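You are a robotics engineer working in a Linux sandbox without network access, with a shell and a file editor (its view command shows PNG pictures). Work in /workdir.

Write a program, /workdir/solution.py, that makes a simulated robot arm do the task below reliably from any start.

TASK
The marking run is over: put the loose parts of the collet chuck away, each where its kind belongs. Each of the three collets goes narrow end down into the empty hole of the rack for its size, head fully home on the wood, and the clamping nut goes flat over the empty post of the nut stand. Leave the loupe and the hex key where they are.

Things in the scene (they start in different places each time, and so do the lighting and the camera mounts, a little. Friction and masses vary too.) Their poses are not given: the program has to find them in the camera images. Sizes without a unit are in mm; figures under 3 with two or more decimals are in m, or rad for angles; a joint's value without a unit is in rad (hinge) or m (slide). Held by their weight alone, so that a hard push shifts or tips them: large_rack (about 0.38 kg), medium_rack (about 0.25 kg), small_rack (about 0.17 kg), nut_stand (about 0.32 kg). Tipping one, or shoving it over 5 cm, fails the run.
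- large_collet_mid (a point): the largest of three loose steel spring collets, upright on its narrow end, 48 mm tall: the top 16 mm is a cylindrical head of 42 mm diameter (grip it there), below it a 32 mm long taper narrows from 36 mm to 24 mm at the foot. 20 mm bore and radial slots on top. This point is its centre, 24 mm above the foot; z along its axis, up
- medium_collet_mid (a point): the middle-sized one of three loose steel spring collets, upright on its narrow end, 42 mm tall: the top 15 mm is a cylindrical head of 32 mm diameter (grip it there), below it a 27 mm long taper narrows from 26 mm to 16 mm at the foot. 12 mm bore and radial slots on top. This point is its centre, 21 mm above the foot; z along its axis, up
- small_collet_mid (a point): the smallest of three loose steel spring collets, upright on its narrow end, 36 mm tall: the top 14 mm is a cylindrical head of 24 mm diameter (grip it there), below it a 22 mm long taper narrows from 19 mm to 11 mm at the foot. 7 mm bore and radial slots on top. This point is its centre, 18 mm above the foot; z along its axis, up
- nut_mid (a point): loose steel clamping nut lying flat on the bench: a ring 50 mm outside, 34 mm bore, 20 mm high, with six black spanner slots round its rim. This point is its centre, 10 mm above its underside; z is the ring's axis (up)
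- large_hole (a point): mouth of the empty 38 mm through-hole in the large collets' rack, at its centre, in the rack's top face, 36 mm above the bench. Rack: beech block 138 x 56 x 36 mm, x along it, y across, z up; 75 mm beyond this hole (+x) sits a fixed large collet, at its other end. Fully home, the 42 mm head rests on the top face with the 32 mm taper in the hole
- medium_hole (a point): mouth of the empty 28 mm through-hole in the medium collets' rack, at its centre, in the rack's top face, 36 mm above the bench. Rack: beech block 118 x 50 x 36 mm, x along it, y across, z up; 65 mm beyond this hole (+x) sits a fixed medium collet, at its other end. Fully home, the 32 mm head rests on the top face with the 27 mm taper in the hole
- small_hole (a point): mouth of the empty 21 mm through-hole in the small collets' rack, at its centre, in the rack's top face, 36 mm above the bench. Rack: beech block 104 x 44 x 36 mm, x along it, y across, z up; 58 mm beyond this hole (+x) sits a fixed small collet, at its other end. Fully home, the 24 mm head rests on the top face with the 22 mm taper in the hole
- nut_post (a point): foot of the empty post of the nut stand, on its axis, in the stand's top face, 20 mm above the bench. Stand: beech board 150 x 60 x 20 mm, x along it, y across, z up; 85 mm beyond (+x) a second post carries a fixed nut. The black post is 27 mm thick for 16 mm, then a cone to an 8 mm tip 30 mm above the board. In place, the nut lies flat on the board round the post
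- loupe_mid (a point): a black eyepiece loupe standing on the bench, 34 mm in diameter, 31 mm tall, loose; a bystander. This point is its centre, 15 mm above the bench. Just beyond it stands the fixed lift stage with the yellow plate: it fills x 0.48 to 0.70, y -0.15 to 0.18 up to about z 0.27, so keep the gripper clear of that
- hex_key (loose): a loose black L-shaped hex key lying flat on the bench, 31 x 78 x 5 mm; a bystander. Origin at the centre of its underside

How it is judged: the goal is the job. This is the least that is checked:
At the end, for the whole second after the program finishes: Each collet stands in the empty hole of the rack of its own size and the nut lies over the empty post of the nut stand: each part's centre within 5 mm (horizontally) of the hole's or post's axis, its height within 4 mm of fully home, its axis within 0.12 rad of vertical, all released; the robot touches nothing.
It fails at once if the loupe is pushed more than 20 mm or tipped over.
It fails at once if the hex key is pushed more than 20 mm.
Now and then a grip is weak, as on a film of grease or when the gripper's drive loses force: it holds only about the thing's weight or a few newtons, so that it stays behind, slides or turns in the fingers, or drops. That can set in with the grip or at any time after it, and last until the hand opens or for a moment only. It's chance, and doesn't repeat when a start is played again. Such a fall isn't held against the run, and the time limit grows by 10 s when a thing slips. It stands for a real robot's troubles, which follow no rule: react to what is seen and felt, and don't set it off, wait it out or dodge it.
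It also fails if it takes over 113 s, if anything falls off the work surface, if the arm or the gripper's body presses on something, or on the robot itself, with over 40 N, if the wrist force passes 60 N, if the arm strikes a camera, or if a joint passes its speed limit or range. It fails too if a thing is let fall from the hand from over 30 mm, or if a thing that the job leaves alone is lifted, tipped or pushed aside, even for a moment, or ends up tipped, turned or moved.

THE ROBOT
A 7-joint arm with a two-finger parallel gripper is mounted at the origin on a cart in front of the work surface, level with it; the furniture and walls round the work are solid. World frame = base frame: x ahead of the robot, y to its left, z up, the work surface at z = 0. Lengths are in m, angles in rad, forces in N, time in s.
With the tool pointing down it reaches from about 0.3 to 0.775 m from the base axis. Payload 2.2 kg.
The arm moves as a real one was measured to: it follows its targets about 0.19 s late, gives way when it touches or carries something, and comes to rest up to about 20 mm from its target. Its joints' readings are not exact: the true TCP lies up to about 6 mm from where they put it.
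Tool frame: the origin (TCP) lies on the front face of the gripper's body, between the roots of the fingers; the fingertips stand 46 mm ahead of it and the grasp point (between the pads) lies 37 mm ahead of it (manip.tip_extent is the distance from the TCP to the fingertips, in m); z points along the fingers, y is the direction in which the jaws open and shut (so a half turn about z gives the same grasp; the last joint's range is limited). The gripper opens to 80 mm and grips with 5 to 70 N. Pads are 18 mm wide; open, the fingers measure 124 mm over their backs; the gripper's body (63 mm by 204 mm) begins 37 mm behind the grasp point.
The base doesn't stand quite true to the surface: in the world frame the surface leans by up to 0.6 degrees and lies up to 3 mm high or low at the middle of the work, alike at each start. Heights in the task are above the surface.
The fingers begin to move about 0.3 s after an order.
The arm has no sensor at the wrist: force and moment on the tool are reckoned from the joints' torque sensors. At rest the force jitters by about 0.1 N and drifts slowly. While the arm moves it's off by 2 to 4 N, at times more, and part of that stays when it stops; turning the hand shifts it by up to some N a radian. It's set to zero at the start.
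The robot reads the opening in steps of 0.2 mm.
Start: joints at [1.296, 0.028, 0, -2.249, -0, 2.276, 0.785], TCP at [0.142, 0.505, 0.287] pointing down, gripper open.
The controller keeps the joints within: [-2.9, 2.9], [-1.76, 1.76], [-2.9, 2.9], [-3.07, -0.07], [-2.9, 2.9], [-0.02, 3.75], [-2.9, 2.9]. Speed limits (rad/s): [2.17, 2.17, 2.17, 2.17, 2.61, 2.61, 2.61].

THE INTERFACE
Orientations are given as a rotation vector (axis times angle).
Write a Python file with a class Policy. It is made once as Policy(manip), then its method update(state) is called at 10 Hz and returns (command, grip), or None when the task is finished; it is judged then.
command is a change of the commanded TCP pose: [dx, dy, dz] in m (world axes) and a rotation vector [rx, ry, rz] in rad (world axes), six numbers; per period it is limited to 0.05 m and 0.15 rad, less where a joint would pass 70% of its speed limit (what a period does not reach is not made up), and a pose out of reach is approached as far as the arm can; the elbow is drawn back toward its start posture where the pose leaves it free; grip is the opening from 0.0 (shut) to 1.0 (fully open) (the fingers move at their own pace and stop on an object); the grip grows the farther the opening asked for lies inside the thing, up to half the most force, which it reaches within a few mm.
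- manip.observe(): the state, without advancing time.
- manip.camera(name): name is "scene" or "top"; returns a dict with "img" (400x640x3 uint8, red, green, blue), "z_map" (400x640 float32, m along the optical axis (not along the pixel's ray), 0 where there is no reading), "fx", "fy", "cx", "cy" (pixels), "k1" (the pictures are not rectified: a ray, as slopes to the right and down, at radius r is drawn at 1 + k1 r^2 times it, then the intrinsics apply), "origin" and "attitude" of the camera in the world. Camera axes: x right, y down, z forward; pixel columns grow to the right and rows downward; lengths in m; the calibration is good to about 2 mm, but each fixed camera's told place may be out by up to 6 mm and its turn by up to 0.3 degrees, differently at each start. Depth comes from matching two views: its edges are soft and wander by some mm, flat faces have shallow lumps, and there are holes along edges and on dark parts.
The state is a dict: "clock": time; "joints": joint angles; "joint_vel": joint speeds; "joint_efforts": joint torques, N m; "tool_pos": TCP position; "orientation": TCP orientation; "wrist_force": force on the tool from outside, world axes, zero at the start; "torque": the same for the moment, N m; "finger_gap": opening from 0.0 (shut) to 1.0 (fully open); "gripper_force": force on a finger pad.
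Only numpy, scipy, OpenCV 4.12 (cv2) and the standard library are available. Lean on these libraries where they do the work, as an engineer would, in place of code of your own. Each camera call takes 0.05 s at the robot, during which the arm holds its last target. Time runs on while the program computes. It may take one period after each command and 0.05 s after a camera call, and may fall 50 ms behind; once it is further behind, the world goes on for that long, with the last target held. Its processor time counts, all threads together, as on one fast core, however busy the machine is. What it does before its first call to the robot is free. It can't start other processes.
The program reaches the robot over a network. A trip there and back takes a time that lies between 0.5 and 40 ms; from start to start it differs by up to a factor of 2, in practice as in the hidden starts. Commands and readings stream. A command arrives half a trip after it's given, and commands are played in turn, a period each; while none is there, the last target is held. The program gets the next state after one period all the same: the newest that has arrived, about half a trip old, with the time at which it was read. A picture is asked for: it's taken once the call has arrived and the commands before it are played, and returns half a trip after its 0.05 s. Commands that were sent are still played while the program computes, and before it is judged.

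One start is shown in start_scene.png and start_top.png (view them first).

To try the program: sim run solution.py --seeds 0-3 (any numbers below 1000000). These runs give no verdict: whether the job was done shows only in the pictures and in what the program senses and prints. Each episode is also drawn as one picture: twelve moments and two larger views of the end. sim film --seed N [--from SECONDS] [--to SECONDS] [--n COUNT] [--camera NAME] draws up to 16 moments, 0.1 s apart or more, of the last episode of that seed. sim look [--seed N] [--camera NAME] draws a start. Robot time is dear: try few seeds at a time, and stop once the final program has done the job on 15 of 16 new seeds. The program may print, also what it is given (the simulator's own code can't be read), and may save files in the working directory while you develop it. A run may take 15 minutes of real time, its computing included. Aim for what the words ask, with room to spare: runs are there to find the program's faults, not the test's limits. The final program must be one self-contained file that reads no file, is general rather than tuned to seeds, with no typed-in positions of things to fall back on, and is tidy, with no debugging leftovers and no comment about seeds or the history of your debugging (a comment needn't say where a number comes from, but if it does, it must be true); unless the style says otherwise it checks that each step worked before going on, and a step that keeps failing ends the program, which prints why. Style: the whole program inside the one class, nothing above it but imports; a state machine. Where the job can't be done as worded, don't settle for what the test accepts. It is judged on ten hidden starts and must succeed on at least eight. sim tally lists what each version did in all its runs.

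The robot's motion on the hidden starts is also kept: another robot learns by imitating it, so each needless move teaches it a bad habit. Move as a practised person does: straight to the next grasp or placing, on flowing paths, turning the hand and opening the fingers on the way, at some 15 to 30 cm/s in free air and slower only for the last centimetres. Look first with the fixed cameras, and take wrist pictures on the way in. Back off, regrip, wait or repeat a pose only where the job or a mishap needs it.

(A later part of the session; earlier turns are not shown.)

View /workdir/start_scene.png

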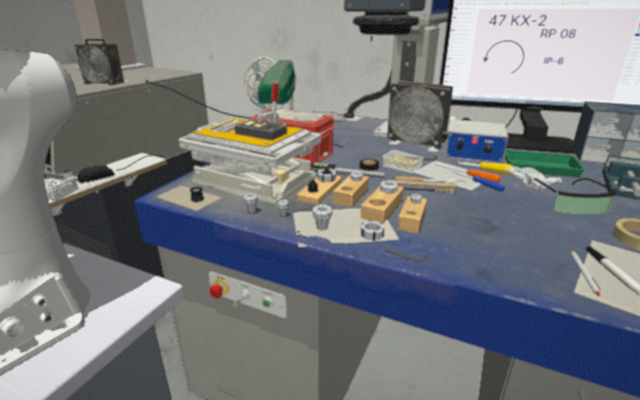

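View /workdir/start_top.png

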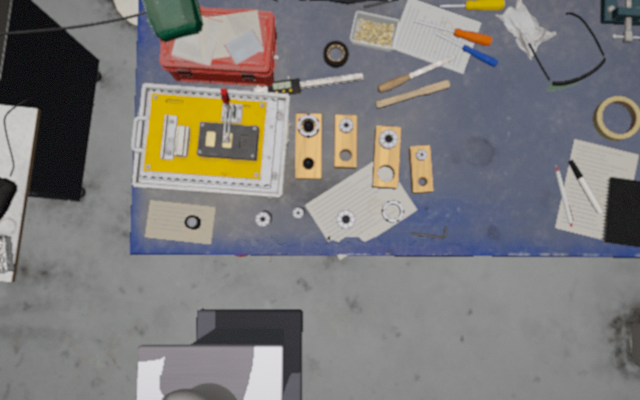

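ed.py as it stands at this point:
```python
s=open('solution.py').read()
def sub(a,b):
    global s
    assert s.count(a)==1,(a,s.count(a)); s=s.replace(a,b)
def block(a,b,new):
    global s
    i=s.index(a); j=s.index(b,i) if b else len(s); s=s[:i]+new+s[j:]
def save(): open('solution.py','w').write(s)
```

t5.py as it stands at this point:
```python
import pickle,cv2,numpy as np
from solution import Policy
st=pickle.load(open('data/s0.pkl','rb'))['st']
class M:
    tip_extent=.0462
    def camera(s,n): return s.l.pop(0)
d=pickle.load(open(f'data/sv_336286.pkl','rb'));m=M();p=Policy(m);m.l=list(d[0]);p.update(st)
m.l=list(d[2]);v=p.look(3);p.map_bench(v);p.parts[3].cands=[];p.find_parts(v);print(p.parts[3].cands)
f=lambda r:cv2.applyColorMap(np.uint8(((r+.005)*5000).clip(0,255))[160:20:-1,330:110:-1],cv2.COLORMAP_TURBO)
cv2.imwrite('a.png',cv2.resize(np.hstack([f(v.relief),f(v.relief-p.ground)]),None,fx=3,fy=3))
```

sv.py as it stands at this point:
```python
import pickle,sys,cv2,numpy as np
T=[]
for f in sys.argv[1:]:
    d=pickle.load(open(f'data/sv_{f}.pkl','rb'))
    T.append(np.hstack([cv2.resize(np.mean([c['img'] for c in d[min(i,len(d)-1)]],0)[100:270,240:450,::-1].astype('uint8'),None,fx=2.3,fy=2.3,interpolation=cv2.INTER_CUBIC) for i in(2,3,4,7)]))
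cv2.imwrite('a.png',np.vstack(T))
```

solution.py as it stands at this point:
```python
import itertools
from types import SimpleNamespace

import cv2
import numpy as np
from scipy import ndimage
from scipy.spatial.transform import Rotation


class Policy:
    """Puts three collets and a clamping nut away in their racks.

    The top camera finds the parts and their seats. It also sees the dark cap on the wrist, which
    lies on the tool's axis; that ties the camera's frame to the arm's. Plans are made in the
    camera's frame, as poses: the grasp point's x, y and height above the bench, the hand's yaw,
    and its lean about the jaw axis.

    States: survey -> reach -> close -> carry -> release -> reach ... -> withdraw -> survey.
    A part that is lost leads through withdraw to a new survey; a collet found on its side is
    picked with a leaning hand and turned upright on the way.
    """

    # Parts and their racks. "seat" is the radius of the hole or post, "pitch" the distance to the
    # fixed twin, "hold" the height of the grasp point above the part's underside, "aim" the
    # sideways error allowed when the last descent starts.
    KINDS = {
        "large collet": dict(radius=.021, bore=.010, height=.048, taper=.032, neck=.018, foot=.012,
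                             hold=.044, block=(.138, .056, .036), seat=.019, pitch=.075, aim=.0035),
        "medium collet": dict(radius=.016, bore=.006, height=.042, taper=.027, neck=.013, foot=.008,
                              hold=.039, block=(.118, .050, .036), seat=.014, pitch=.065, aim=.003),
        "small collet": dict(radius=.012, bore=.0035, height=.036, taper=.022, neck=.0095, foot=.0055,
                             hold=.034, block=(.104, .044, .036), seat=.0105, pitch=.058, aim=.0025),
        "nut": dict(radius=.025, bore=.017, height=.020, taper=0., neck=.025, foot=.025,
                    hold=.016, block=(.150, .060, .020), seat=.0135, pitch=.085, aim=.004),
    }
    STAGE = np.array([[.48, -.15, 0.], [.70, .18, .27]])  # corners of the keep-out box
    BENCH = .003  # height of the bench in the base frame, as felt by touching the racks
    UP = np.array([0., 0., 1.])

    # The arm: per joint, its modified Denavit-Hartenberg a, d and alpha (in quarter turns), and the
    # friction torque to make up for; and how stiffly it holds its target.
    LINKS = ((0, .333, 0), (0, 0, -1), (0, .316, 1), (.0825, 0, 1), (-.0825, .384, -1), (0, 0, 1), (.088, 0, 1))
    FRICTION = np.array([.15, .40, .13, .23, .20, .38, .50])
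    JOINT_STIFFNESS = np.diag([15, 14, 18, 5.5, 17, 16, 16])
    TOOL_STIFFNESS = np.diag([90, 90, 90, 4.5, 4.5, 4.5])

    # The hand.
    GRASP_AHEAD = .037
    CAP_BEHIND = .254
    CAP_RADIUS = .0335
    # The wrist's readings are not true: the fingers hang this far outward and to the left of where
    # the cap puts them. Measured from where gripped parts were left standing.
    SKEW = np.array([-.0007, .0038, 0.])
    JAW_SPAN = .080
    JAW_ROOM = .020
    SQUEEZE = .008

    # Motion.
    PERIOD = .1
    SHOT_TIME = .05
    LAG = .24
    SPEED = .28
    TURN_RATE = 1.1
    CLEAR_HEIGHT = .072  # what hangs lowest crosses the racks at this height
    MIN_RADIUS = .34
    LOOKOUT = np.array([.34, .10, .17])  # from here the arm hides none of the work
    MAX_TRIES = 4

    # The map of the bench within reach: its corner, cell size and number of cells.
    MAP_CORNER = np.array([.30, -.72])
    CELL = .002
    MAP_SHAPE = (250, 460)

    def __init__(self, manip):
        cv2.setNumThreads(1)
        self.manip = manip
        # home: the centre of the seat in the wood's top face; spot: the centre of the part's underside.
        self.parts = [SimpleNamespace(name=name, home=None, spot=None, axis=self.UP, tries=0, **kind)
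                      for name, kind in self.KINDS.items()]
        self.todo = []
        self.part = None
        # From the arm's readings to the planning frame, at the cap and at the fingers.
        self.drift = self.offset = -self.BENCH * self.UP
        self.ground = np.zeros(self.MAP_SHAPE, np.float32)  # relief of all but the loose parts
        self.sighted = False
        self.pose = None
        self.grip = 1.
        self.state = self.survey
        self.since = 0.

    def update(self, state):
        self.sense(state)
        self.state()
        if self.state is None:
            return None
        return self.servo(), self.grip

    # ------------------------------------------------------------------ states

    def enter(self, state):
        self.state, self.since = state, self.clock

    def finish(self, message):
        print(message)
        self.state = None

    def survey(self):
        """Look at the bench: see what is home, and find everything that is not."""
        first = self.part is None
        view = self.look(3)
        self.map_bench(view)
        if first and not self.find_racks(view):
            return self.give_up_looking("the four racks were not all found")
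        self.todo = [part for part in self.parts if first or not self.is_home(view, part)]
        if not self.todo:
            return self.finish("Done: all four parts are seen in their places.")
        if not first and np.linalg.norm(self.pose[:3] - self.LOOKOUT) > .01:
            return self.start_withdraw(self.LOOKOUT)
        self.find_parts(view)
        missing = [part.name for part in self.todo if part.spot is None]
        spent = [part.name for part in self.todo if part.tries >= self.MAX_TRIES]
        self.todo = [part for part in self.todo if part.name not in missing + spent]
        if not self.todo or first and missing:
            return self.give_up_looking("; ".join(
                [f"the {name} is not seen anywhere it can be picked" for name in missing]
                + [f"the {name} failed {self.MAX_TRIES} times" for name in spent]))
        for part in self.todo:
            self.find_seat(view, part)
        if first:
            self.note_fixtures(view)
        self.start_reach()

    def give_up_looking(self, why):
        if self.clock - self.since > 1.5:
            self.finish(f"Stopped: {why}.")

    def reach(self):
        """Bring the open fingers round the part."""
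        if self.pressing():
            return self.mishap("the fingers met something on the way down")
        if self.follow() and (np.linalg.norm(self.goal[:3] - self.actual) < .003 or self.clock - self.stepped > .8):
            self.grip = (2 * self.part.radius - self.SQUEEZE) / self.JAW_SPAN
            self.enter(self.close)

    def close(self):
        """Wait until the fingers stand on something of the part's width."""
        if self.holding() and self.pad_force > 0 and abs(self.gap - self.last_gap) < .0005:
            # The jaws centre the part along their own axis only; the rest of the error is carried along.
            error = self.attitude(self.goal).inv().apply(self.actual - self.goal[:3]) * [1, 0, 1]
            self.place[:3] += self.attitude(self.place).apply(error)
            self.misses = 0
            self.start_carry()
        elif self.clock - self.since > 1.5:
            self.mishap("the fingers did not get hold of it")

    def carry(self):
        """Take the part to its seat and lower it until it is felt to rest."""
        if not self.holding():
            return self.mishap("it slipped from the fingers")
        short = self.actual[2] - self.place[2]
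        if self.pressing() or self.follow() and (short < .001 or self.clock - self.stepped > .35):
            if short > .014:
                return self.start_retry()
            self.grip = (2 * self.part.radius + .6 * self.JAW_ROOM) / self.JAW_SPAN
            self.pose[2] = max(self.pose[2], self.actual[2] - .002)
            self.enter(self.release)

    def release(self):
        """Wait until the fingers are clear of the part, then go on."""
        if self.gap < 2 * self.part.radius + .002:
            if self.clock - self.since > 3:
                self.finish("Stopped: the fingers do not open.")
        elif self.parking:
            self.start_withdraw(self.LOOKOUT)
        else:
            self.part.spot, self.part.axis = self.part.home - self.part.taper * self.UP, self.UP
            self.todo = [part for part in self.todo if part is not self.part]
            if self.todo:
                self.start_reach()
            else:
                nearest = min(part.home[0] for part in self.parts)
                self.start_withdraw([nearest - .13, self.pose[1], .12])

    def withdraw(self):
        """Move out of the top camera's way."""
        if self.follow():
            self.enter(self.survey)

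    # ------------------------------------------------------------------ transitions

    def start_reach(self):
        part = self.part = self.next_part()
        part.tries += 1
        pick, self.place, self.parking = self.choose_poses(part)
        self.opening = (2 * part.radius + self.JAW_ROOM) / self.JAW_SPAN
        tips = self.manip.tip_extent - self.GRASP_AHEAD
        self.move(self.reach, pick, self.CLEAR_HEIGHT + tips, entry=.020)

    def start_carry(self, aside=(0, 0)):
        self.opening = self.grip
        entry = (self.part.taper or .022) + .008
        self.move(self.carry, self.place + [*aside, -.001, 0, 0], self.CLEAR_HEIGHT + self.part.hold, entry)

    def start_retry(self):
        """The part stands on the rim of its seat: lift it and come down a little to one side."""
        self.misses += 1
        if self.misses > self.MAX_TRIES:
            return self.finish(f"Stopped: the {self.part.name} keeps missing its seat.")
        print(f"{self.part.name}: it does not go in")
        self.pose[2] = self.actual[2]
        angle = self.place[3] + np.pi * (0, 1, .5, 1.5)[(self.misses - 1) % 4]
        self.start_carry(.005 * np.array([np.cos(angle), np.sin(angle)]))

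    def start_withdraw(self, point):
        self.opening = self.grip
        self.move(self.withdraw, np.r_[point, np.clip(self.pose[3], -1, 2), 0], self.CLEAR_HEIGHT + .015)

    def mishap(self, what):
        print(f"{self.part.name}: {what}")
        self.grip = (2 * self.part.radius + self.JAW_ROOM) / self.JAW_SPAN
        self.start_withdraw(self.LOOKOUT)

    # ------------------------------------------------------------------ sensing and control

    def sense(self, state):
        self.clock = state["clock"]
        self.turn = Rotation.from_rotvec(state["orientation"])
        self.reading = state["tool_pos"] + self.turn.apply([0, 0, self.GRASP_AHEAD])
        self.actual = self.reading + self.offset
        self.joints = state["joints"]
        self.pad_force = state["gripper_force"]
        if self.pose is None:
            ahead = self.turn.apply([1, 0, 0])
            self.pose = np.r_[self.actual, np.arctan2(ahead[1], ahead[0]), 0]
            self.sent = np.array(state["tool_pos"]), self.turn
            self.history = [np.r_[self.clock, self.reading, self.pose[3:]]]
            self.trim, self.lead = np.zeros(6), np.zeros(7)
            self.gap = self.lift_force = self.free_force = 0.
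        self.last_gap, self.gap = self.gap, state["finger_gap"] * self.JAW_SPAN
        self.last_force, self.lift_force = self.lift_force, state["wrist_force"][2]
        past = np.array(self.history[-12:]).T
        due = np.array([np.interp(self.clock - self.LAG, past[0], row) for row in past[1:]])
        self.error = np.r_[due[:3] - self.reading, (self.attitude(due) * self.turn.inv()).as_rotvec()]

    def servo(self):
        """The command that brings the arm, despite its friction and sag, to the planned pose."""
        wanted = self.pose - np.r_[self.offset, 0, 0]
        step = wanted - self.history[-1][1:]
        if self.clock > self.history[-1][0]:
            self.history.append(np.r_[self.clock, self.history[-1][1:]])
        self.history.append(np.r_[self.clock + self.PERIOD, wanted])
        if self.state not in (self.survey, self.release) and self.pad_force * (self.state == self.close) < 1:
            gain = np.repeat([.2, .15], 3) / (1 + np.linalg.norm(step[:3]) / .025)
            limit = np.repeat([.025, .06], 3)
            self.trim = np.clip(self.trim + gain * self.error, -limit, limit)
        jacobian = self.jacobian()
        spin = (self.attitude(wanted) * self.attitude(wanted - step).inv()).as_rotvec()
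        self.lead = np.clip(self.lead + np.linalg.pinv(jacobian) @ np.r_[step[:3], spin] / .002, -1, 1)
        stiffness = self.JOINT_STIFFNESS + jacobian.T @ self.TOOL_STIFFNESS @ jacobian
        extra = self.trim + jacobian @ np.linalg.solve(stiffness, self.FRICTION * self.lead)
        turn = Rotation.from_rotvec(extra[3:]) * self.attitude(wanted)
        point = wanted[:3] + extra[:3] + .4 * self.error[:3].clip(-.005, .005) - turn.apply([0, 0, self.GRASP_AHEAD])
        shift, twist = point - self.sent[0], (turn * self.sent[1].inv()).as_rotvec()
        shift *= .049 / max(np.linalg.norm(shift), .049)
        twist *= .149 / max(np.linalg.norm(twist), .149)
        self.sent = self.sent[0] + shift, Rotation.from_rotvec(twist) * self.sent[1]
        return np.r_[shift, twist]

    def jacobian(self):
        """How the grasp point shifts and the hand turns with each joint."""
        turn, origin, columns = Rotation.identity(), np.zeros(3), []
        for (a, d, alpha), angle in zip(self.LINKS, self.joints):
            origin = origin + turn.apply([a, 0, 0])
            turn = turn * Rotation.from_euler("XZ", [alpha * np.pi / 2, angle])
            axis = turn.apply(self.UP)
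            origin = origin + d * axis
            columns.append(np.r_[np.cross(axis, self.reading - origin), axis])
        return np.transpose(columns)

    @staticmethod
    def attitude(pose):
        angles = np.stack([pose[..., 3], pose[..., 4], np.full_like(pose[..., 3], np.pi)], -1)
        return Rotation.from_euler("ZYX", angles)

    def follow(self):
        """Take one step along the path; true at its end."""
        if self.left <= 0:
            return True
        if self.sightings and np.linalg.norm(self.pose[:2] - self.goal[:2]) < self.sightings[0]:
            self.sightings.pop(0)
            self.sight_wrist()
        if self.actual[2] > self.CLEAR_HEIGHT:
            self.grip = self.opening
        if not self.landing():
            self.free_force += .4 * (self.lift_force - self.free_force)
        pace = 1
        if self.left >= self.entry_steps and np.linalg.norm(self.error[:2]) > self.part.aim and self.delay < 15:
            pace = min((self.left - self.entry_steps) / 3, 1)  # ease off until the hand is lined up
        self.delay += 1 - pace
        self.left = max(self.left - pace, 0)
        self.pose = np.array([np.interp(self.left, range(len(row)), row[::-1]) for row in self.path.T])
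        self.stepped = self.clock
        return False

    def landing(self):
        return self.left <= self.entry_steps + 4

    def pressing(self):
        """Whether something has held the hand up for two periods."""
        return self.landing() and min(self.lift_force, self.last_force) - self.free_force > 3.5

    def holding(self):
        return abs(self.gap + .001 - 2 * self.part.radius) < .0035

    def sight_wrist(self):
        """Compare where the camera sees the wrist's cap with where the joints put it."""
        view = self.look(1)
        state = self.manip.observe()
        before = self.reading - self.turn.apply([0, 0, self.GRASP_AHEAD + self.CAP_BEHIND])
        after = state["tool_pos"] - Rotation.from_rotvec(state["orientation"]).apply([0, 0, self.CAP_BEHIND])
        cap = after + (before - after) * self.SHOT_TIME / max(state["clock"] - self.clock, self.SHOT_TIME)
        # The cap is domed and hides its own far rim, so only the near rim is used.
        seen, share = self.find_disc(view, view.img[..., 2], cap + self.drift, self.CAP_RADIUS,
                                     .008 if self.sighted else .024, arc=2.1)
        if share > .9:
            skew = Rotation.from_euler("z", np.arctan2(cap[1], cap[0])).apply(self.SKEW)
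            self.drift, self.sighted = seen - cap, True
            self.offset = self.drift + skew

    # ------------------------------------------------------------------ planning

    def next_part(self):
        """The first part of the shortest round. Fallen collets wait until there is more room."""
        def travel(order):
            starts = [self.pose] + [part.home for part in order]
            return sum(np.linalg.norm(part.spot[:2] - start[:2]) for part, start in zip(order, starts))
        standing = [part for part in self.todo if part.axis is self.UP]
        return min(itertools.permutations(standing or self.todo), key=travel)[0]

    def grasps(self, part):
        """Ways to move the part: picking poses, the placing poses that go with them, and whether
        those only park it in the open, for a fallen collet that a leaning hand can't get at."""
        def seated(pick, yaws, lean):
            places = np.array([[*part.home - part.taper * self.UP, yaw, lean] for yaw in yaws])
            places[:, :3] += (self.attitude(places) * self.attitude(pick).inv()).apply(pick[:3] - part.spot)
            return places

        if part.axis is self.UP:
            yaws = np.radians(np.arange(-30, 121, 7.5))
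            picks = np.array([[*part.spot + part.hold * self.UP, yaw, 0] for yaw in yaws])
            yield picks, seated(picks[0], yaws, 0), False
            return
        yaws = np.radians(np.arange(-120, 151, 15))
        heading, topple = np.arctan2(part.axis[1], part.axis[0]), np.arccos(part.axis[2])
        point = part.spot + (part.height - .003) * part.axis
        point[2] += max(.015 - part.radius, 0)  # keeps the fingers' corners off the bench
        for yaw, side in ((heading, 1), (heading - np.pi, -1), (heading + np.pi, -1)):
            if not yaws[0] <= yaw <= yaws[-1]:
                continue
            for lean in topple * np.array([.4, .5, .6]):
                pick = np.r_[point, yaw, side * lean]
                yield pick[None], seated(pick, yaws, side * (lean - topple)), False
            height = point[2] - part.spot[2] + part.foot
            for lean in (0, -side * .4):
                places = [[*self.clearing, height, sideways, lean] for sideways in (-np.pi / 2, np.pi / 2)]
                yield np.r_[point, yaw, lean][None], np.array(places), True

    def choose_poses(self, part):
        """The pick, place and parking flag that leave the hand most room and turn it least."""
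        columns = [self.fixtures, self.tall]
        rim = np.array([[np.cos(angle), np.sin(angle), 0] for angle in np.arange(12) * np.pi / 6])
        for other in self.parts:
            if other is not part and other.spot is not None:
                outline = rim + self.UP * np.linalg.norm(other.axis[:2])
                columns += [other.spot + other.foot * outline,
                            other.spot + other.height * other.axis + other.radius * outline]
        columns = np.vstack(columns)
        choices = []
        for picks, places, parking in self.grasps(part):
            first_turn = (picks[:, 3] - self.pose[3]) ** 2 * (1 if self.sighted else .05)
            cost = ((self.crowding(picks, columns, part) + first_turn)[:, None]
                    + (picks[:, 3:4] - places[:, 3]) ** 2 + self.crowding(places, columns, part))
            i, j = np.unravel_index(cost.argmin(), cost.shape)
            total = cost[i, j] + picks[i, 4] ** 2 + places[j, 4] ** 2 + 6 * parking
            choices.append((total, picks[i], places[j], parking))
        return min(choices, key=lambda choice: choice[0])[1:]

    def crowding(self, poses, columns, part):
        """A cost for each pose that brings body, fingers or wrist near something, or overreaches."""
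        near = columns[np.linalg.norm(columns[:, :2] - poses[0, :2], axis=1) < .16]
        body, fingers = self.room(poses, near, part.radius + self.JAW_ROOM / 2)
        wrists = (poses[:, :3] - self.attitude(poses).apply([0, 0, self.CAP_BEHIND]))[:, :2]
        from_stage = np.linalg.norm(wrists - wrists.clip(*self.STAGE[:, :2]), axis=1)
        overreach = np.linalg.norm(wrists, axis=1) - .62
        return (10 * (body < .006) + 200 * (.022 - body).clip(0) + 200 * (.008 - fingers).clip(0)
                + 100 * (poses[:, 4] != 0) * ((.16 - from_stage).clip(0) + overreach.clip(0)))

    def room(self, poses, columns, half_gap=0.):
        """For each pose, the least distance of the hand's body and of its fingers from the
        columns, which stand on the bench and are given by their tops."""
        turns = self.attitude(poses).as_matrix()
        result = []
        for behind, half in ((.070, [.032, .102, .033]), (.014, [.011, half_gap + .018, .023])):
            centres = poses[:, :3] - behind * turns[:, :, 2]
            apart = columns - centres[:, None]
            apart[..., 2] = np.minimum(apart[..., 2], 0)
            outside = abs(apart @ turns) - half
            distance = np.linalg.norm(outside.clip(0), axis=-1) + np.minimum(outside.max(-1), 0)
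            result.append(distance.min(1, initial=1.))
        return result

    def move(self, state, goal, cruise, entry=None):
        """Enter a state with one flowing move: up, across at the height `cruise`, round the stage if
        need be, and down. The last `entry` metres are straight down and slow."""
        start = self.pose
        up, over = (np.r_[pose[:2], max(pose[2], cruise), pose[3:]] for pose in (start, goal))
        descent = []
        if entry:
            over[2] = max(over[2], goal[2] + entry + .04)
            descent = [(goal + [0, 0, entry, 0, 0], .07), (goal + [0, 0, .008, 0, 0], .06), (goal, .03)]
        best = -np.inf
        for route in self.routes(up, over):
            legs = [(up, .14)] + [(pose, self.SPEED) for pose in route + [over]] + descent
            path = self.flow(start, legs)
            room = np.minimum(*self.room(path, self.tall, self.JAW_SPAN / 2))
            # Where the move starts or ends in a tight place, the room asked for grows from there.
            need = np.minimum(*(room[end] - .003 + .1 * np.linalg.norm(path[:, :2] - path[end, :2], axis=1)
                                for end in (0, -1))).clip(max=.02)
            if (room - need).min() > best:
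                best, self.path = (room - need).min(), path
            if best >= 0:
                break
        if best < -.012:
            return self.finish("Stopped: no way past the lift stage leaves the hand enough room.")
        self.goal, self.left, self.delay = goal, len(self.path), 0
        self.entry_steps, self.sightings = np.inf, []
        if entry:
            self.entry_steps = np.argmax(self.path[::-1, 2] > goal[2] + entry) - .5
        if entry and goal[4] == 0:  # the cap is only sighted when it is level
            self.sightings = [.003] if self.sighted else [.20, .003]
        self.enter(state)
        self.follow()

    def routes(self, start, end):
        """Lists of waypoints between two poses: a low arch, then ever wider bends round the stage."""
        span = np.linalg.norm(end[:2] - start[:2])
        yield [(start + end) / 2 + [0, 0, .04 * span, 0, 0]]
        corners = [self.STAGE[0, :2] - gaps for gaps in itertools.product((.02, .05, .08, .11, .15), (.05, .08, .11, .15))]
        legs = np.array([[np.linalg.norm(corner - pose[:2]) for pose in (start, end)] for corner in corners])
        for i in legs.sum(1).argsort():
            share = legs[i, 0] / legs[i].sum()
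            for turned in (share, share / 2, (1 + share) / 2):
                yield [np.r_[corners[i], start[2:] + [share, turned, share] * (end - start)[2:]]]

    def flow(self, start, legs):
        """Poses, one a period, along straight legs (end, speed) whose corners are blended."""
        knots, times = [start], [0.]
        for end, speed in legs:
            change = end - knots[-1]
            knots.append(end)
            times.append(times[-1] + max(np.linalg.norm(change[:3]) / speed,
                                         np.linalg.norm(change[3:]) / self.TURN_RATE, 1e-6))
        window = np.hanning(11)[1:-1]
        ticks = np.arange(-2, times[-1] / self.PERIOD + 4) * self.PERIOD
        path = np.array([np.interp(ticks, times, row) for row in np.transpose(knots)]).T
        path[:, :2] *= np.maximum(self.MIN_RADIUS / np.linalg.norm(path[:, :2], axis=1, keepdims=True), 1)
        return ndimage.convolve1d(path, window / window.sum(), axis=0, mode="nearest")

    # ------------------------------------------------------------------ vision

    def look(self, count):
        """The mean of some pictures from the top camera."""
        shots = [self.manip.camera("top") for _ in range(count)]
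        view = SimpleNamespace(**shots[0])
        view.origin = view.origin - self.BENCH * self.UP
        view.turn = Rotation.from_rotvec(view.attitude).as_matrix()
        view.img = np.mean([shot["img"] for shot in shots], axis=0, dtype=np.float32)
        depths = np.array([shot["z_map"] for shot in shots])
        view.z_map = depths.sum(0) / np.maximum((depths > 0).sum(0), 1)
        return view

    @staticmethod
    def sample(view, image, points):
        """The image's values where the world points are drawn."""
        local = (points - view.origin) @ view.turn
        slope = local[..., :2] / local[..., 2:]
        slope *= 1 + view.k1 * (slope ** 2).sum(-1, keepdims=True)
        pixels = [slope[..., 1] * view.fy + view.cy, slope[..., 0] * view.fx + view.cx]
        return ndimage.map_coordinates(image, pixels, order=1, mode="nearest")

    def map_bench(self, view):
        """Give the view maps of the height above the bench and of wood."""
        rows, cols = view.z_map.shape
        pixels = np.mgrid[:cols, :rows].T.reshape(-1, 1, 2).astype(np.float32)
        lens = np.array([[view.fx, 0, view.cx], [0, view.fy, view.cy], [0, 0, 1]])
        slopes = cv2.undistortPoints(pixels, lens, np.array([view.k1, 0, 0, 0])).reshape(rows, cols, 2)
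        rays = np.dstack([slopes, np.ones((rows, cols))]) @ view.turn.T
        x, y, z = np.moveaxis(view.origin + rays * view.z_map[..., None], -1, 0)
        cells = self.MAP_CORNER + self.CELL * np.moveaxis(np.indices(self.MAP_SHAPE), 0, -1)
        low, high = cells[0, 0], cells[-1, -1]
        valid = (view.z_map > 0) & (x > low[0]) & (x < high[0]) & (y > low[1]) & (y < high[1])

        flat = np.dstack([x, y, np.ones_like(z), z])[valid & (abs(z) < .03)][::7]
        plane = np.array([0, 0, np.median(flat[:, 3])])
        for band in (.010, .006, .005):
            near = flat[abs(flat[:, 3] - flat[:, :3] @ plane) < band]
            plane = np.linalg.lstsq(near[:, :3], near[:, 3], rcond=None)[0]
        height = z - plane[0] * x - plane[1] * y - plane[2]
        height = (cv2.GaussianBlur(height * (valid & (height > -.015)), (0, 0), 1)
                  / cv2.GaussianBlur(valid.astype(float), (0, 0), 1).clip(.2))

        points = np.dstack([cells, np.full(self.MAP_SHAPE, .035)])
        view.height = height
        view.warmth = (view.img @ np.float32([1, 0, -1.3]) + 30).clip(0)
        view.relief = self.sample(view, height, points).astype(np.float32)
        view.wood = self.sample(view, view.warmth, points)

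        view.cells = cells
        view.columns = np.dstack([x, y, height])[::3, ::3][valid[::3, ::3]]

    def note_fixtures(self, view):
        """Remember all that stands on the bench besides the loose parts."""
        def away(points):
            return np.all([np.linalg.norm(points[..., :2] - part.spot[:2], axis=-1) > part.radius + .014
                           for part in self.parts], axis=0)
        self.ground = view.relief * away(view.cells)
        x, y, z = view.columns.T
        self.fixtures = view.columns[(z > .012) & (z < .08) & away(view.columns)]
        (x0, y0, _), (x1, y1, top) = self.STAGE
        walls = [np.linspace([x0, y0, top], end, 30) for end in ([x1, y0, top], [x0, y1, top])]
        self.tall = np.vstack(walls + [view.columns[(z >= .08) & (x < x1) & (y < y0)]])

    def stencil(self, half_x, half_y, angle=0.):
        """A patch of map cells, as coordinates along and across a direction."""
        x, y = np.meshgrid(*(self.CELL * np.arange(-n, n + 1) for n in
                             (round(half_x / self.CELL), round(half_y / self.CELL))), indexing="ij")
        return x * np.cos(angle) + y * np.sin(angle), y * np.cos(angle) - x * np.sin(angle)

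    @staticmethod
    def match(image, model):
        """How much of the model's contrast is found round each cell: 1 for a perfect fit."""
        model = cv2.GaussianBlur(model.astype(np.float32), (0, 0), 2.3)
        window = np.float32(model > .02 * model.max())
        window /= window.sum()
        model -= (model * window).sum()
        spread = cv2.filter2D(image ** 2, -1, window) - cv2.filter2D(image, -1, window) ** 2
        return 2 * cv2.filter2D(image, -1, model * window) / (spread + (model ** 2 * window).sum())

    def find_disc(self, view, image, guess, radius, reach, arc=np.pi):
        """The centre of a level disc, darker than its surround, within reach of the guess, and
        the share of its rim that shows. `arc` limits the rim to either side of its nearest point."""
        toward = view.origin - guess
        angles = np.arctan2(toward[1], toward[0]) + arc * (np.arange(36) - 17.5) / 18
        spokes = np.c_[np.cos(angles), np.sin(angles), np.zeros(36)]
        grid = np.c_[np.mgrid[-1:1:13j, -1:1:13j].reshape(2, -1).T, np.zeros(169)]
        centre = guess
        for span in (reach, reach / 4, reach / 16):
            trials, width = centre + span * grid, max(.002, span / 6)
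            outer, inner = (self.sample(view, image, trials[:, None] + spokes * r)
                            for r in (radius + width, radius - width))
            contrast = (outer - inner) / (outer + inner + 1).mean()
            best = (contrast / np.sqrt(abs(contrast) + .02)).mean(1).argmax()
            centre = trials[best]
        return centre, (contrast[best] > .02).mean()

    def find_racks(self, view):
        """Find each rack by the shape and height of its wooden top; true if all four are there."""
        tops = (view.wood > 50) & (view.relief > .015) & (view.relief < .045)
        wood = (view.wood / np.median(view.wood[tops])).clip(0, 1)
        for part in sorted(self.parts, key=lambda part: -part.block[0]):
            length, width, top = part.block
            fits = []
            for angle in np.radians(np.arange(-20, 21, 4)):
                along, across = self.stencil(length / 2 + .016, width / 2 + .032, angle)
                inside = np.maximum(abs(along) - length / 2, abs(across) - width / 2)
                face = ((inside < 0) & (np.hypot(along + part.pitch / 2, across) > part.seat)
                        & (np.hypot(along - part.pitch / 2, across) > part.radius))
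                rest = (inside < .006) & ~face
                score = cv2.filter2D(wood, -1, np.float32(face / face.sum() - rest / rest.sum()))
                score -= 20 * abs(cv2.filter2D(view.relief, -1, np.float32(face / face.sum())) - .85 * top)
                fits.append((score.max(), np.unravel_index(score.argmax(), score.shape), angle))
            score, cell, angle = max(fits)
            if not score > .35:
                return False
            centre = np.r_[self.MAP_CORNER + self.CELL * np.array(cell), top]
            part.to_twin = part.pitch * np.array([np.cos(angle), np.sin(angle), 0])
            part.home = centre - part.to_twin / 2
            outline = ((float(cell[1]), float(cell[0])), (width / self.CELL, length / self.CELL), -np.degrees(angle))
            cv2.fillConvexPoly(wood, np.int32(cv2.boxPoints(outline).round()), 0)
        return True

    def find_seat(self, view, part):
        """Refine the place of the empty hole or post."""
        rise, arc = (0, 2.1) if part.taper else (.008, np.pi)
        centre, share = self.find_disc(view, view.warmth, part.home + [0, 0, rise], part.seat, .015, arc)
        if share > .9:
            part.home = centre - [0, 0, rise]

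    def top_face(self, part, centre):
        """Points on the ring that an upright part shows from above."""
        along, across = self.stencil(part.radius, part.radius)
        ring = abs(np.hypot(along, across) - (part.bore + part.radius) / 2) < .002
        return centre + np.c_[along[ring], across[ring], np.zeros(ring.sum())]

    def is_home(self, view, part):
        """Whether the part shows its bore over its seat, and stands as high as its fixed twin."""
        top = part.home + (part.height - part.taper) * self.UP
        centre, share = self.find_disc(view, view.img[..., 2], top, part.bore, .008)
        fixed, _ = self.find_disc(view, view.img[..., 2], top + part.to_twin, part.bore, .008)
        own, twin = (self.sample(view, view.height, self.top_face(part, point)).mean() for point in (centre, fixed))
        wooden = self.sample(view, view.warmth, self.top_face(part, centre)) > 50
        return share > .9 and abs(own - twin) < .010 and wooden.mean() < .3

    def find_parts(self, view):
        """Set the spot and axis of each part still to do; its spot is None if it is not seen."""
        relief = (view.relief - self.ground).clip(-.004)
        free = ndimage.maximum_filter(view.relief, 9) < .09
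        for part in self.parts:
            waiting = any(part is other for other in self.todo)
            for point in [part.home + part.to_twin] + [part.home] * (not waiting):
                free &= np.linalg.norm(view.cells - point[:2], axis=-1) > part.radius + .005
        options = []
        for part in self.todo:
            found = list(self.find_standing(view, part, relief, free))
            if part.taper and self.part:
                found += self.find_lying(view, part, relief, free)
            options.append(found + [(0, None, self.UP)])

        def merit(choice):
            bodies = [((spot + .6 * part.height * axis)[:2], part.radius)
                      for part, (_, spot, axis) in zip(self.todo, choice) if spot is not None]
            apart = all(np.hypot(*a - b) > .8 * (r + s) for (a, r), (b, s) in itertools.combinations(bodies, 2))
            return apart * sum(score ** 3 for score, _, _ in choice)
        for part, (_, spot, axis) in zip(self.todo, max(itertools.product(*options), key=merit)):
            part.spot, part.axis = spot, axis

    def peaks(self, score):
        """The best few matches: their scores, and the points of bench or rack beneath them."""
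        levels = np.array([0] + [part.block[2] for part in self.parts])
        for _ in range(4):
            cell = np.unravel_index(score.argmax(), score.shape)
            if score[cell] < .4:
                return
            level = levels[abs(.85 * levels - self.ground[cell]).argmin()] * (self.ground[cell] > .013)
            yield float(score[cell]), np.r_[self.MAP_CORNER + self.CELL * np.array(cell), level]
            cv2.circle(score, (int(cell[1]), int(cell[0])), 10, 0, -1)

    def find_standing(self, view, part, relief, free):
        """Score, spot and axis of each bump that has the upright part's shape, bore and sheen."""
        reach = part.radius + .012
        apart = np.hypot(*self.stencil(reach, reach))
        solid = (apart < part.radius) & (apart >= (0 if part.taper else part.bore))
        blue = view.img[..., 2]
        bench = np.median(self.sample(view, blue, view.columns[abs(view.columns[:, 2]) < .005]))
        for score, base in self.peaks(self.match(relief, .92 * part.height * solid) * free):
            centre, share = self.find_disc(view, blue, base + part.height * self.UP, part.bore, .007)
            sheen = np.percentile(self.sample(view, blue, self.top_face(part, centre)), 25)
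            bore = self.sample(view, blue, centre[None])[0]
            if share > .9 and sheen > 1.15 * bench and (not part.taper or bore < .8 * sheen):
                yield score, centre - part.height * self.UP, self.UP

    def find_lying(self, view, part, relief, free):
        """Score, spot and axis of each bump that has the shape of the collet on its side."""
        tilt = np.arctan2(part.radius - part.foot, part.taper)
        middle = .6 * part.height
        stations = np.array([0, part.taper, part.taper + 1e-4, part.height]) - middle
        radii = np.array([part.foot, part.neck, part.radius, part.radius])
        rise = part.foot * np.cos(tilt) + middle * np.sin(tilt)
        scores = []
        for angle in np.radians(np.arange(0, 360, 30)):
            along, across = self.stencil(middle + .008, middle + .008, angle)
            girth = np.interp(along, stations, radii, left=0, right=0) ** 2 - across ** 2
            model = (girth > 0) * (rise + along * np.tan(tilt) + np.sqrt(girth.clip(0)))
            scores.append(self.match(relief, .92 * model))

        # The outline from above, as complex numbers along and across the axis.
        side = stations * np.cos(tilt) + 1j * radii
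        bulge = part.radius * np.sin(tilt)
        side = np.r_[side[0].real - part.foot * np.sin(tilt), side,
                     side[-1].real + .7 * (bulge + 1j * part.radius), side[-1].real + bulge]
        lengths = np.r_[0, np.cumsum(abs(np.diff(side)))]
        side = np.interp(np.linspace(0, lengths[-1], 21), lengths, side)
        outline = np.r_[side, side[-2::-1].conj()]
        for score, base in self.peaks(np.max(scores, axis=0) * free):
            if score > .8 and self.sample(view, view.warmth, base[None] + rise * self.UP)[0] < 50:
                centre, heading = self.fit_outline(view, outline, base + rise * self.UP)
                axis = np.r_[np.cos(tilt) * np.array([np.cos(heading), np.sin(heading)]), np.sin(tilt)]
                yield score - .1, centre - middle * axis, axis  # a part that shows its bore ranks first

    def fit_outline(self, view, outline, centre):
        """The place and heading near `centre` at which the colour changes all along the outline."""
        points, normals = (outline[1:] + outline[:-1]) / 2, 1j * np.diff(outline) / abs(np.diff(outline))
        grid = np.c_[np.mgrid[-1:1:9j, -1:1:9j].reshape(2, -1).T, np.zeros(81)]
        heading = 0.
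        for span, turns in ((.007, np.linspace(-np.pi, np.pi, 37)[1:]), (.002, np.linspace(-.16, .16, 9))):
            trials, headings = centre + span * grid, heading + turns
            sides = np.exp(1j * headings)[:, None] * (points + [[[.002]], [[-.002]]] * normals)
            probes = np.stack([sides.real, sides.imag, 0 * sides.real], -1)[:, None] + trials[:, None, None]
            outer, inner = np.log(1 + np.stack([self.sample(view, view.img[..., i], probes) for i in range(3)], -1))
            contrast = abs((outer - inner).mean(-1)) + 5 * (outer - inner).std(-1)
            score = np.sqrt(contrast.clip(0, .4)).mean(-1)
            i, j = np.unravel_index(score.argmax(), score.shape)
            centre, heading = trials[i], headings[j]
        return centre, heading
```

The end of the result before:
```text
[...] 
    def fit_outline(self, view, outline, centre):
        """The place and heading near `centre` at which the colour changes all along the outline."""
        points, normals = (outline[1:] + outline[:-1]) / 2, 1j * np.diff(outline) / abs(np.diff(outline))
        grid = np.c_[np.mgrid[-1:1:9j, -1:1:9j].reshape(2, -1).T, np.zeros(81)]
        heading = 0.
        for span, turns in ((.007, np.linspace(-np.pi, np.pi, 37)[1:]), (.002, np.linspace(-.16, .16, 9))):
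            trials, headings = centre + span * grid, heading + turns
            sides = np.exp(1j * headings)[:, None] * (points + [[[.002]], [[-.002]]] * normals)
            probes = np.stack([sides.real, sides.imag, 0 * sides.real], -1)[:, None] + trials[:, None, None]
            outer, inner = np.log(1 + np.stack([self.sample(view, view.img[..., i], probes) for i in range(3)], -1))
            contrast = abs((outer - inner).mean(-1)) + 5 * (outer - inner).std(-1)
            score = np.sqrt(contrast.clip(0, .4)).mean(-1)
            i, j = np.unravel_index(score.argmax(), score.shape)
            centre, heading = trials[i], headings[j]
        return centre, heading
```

```bash
cd /workdir; python3 - <<'E'
from ed import *
sub('''(x < x1) & (y < y0)]])
''','''(x < x1) & (y < y0)]])
        middle = np.mean([part.home[:2] for part in self.parts], axis=0)
        self.clearing = min((part.spot[:2] for part in self.parts), key=lambda spot: abs(spot[1] - middle[1]))
''')
sub('"""Remember all that stands on the bench besides the loose parts."""','''"""Remember all that stands on the bench besides the loose parts, and a place in front of the
        racks that will be clear once they are gone."""''')
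sub('''        if not self.holding():
            return self.mishap("it slipped from the fingers")
''','''        if self.gap < self.grip * self.JAW_SPAN + .0015:
            return self.mishap("it slipped from the fingers")
''')
block("    def holding","    def sight_wrist","")
sub("        if self.holding() and self.pad_force","        if -.0045 < self.gap - 2 * self.part.radius < .0025 and self.pad_force")
sub(" > 0 and abs(self.gap - self.last_gap) < .0005:"," > 0 and stopped:")
sub("        if -.0045 <","        stopped = abs(self.gap - self.last_gap) < .0005\n        if -.0045 <")
sub('''        if self.pressing():
            return self.mishap("the fingers met''','''        if not self.sighted and not self.sightings:
            return self.finish("Stopped: the top camera does not find the wrist's cap.")
        if self.pressing():
            return self.mishap("the hand met''')
sub("lower it until it is felt to rest","lower it until it is home or felt to rest")
sub("        self.todo = []\n        self.part = None\n","        self.todo = []\n        self.part = self.place = None\n        self.parking, self.misses = False, 0\n")
block("        self.sighted = False\n","        self.state = self.survey",'''        self.fixtures = self.tall = self.clearing = None
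        # The planned pose, and the move under way: `left` counts the steps of its path still to go.
        self.pose = self.goal = self.path = None
        self.left = self.entry_steps = self.delay = self.stepped = 0
        self.sightings = []  # distances from the goal at which to sight the cap
        self.grip = self.opening = 1.
''')
sub("* self.UP\n        self.ground","* self.UP\n        self.sighted = False\n        self.ground")
sub('''        if self.state not in (self.survey, self.release) and self.pad_force * (self.state == self.close) < 1:''','''        held_fast = self.state == self.release or self.state == self.close and self.pad_force > 1
        if not held_fast and self.state != self.survey:''')
sub("        jacobian = self.jacobian()\n","\n        # Each joint's target leads by what its friction takes, in the direction it last turned.\n        jacobian = self.jacobian()\n")
sub("    def give_up_looking(self, why):\n",'    def give_up_looking(self, why):\n        """Let the survey try again for a moment, then stop."""\n')
sub('''        corners = [self.STAGE[0, :2] - gaps for gaps in itertools.product((.02, .05, .08, .11, .15), (.05, .08, .11, .15))]''','''        corners = self.STAGE[0, :2] - list(itertools.product((.02, .05, .08, .11, .15), (.05, .08, .11, .15)))''')
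save()
E
sed -n '/sensing and control/,/def next_part/p' solution.py; awk 'length>120' solution.py
python3 - <<'E'
import pickle,numpy as np
from solution import Policy
np.set_printoptions(precision=3,suppress=True)
st=pickle.load(open('data/s0.pkl','rb'))['st']
class M:
    tip_extent=.0462
    def camera(s,n): return s.l.pop(0)
for f,i in(('340894',1),('339608',1),('333755',1),('335851',1)):
    d=pickle.load(open(f'data/sv_{f}.pkl','rb'));m=M();p=Policy(m);m.l=list(d[0]);p.update(st)
    m.l=list(d[i]);v=p.look(3);p.map_bench(v);p.todo=[a for a in p.parts if not p.is_home(v,a)];p.find_parts(v)
    for a in [a for a in p.todo if a.axis[2]<1]:
        for b in p.parts:
            if b is not a: b.spot=b.home-b.taper*p.UP
        k,l,q=p.choose_poses(a);print(f,k,l,q,np.ravel(p.room(k[None],np.r_[p.fixtures,p.tall],a.radius+.01)))
E
```

```text
    # ------------------------------------------------------------------ sensing and control

    def sense(self, state):
        self.clock = state["clock"]
        self.turn = Rotation.from_rotvec(state["orientation"])
        self.reading = state["tool_pos"] + self.turn.apply([0, 0, self.GRASP_AHEAD])
        self.actual = self.reading + self.offset
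        self.joints = state["joints"]
        self.pad_force = state["gripper_force"]
        if self.pose is None:
            ahead = self.turn.apply([1, 0, 0])
            self.pose = np.r_[self.actual, np.arctan2(ahead[1], ahead[0]), 0]
            self.sent = np.array(state["tool_pos"]), self.turn
            self.history = [np.r_[self.clock, self.reading, self.pose[3:]]]
            self.trim, self.lead = np.zeros(6), np.zeros(7)
            self.gap = self.lift_force = self.free_force = 0.
        self.last_gap, self.gap = self.gap, state["finger_gap"] * self.JAW_SPAN
        self.last_force, self.lift_force = self.lift_force, state["wrist_force"][2]
        past = np.array(self.history[-12:]).T
        due = np.array([np.interp(self.clock - self.LAG, past[0], row) for row in past[1:]])
        self.error = np.r_[due[:3] - self.reading, (self.attitude(due) * self.turn.inv()).as_rotvec()]

    def servo(self):
        """The command that brings the arm, despite its friction and sag, to the planned pose."""
        wanted = self.pose - np.r_[self.offset, 0, 0]
        step = wanted - self.history[-1][1:]
        if self.clock > self.history[-1][0]:
            self.history.append(np.r_[self.clock, self.history[-1][1:]])
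        self.history.append(np.r_[self.clock + self.PERIOD, wanted])
        held_fast = self.state == self.release or self.state == self.close and self.pad_force > 1
        if not held_fast and self.state != self.survey:
            gain = np.repeat([.2, .15], 3) / (1 + np.linalg.norm(step[:3]) / .025)
            limit = np.repeat([.025, .06], 3)
            self.trim = np.clip(self.trim + gain * self.error, -limit, limit)

        # Each joint's target leads by what its friction takes, in the direction it last turned.
        jacobian = self.jacobian()
        spin = (self.attitude(wanted) * self.attitude(wanted - step).inv()).as_rotvec()
        self.lead = np.clip(self.lead + np.linalg.pinv(jacobian) @ np.r_[step[:3], spin] / .002, -1, 1)
        stiffness = self.JOINT_STIFFNESS + jacobian.T @ self.TOOL_STIFFNESS @ jacobian
        extra = self.trim + jacobian @ np.linalg.solve(stiffness, self.FRICTION * self.lead)
        turn = Rotation.from_rotvec(extra[3:]) * self.attitude(wanted)
        point = wanted[:3] + extra[:3] + .4 * self.error[:3].clip(-.005, .005) - turn.apply([0, 0, self.GRASP_AHEAD])
        shift, twist = point - self.sent[0], (turn * self.sent[1].inv()).as_rotvec()
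        shift *= .049 / max(np.linalg.norm(shift), .049)
        twist *= .149 / max(np.linalg.norm(twist), .149)
        self.sent = self.sent[0] + shift, Rotation.from_rotvec(twist) * self.sent[1]
        return np.r_[shift, twist]

    def jacobian(self):
        """How the grasp point shifts and the hand turns with each joint."""
        turn, origin, columns = Rotation.identity(), np.zeros(3), []
        for (a, d, alpha), angle in zip(self.LINKS, self.joints):
            origin = origin + turn.apply([a, 0, 0])
            turn = turn * Rotation.from_euler("XZ", [alpha * np.pi / 2, angle])
            axis = turn.apply(self.UP)
            origin = origin + d * axis
            columns.append(np.r_[np.cross(axis, self.reading - origin), axis])
        return np.transpose(columns)

    @staticmethod
    def attitude(pose):
        angles = np.stack([pose[..., 3], pose[..., 4], np.full_like(pose[..., 3], np.pi)], -1)
        return Rotation.from_euler("ZYX", angles)

    def follow(self):
        """Take one step along the path; true at its end."""
        if self.left <= 0:
            return True
        if self.sightings and np.linalg.norm(self.pose[:2] - self.goal[:2]) < self.sightings[0]:
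            self.sightings.pop(0)
            self.sight_wrist()
        if self.actual[2] > self.CLEAR_HEIGHT:
            self.grip = self.opening
        if not self.landing():
            self.free_force += .4 * (self.lift_force - self.free_force)
        pace = 1
        if self.left >= self.entry_steps and np.linalg.norm(self.error[:2]) > self.part.aim and self.delay < 15:
            pace = min((self.left - self.entry_steps) / 3, 1)  # ease off until the hand is lined up
        self.delay += 1 - pace
        self.left = max(self.left - pace, 0)
        self.pose = np.array([np.interp(self.left, range(len(row)), row[::-1]) for row in self.path.T])
        self.stepped = self.clock
        return False

    def landing(self):
        return self.left <= self.entry_steps + 4

    def pressing(self):
        """Whether something has held the hand up for two periods."""
        return self.landing() and min(self.lift_force, self.last_force) - self.free_force > 3.5

    def sight_wrist(self):
        """Compare where the camera sees the wrist's cap with where the joints put it."""
        view = self.look(1)
        state = self.manip.observe()
        before = self.reading - self.turn.apply([0, 0, self.GRASP_AHEAD + self.CAP_BEHIND])
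        after = state["tool_pos"] - Rotation.from_rotvec(state["orientation"]).apply([0, 0, self.CAP_BEHIND])
        cap = after + (before - after) * self.SHOT_TIME / max(state["clock"] - self.clock, self.SHOT_TIME)
        # The cap is domed and hides its own far rim, so only the near rim is used.
        seen, share = self.find_disc(view, view.img[..., 2], cap + self.drift, self.CAP_RADIUS,
                                     .008 if self.sighted else .024, arc=2.1)
        if share > .9:
            skew = Rotation.from_euler("z", np.arctan2(cap[1], cap[0])).apply(self.SKEW)
            self.drift, self.sighted = seen - cap, True
            self.offset = self.drift + skew

    # ------------------------------------------------------------------ planning

    def next_part(self):
340894 [ 0.504 -0.236  0.019  0.658  0.   ] [ 0.447 -0.387  0.019  1.571  0.   ] True [-0.002 -0.001]
339608 [ 0.492 -0.321  0.018 -0.524 -0.4  ] [ 0.433 -0.295  0.018  1.571 -0.4  ] True [0.028 0.005]
333755 [ 0.483 -0.327  0.018  0.833  0.513] [ 0.566 -0.227  0.048  1.047 -0.77 ] False [-0.    -0.003]
335851 [ 0.41  -0.18   0.019 -1.84   0.77 ] [ 0.536 -0.381  0.048 -0.262 -0.513] False [0.042 0.038]
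```

```bash
cd /workdir; sed -i 's/return (10 \* (body < .006)/return (20 * (body < .006)/' solution.py
cat solution.py devtail.py droptail.py > drop.py; F() { grep -v 'seen False\|drawn\|survey at' | grep -v 'yaw \[.* 0\. *\] gap.* pad \(3[45]\|0.0\)'; }
for s in 12 15; do sim run drop.py --seeds $s | F; done
cat solution.py devtail.py - > miss.py <<'E'

Dev=Policy
class Policy(Dev):
    """test harness: aims the small collet 8 mm off, and lets the nut stay behind once"""
    def choose_poses(s,p):
        a,b,c=super().choose_poses(p)
        if p.name[0]=='s' and p.tries==1: b[0]+=.007;b[1]+=.003
        return a,b,c
    def update(s,st):
        r=super().update(st)
        if r and s.state==s.carry and s.part.tries==1 and s.part.name=='nut' and s.clock-s.since>.25: return r[0],r[1]+.25 if s.clock-s.since<.55 else r[1]
        return r
E
sim run miss.py --seeds 18 | F
```

```text
seed 12: ran (60.43 s, 3.67 s of it while the program computed)
  peaks (forces smoothed over 0.04 s; joint_speed as a share of its limit): {'wrist_N': 16.14, 'joint_speed': 0.45}
  printed:
    large collet: it slipped from the fingers
      seen True small [1.4 2.3] twin moved [0.7 0.2]
      seen True nut [ 2.4 -0.7] twin moved [0. 0.]
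    medium collet: the hand met something on the way down
    43.2 max 0.0 reach mediu err [ -9.5 -10.4  37.5] rot [-4.9 -7.9  1.7] yaw [40.  29.4] gap 51.9 pad 0.0 fz 5.6 off [-2.9  5.9 -3. ]
      seen True large [0.5 0.5] twin moved [-0.3  0. ]
      seen True small [1.3 2.3] twin moved [0.7 0.3]
      seen True nut [ 2.4 -0.7] twin moved [0. 0.]
    medium collet: the hand met something on the way down
    48.8 max 0.0 reach mediu err [-9.  -4.9 44.6] rot [  0.2 -10.2  -0.8] yaw [40.  29.4] gap 51.9 pad 0.0 fz 9.7 off [-2.9  5.9 -3. ]
      seen True large [0.5 0.5] twin moved [-0.4  0. ]
      seen True small [1.3 2.3] twin moved [0.7 0.3]
      seen True nut [ 2.4 -0.7] twin moved [0. 0.]
    medium collet: the hand met something on the way down
    54.3 max 0.0 reach mediu err [-9.1 -5.3 44.7] rot [  0.5 -10.7  -0.8] yaw [40.  29.4] gap 51.9 pad 0.0 fz 9.3 off [-2.9  5.9 -3. ]
      seen True large [0.5 0.5] twin moved [-0.4  0. ]
      seen True small [1.3 2.3] twin moved [0.7 0.3]
      seen True nut [ 2.4 -0.7] twin moved [0. 0.]
      seen True large [0.5 0.5] twin moved [-0.3  0. ]
      seen True small [1.3 2.3] twin moved [0.7 0.3]
      seen True nut [ 2.4 -0.7] twin moved [0. 0.]
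      seen True large [0.5 0.5] twin moved [-0.3  0. ]
      seen True small [1.5 2.3] twin moved [0.7 0.3]
      seen True nut [ 2.4 -0.7] twin moved [0. 0.]
    Stopped: the medium collet failed 4 times.
    data/r_340894.pkl
1 run
seed 15: ran (60.81 s, 1.58 s of it while the program computed)
  peaks (forces smoothed over 0.04 s; joint_speed as a share of its limit): {'wrist_N': 3.59, 'joint_speed': 0.51}
  printed:
      seen True large [1.5 1.3] twin moved [0.9 0.2]
      seen True mediu [0.5 1.9] twin moved [0.1 0.1]
      seen True nut [2.3 1.5] twin moved [0. 0.]
      seen True large [1.6 1.3] twin moved [0.9 0.2]
      seen True mediu [0.5 1.9] twin moved [0.1 0.1]
      seen True nut [2.4 1.5] twin moved [0. 0.]
      seen True large [1.6 1.3] twin moved [0.9 0.2]
      seen True mediu [0.5 2. ] twin moved [0.1 0.1]
      seen True nut [2.3 1.5] twin moved [ 0.1 -0.1]
    52.0 max 2.1 reach small err [1.6 1.4 0.8] rot [-13.3  12.6   6.4] yaw [-80.   29.4] gap 44.0 pad 0.0 fz 0.6 off [-0.4  5.2 -3. ]
    57.0 max 1.2 carry small err [1.5 0.4 1.3] rot [-3.6  6.7  4. ] yaw [-15.  -44.1] gap 23.1 pad 35.6 fz 1.6 off [-0.4  5.2 -3. ]
      seen True large [1.5 1.3] twin moved [0.9 0.2]
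      seen True mediu [0.5 2. ] twin moved [0.1 0.1]
      seen True small [-1.5 -6.2] twin moved [-2.3 -0.9]
      seen True nut [2.4 1.5] twin moved [0.1 0. ]
    Done: all four parts are seen in their places.
    data/r_339608.pkl
1 run
seed 18: ran (47.69 s, 1.93 s of it while the program computed)
  peaks (forces smoothed over 0.04 s; joint_speed as a share of its limit): {'wrist_N': 11.58, 'joint_speed': 0.46}
  printed:
    nut: it slipped from the fingers
    small collet: it does not go in
    small collet: it does not go in
      seen True large [0.  1.5] twin moved [0. 0.]
      seen True mediu [3.4 1.1] twin moved [2.4 0.4]
      seen True small [3.8 3.2] twin moved [2.  1.4]
      seen True nut [2.8 1.4] twin moved [-0. -0.]
    Done: all four parts are seen in their places.
    data/r_330773.pkl
1 run
```

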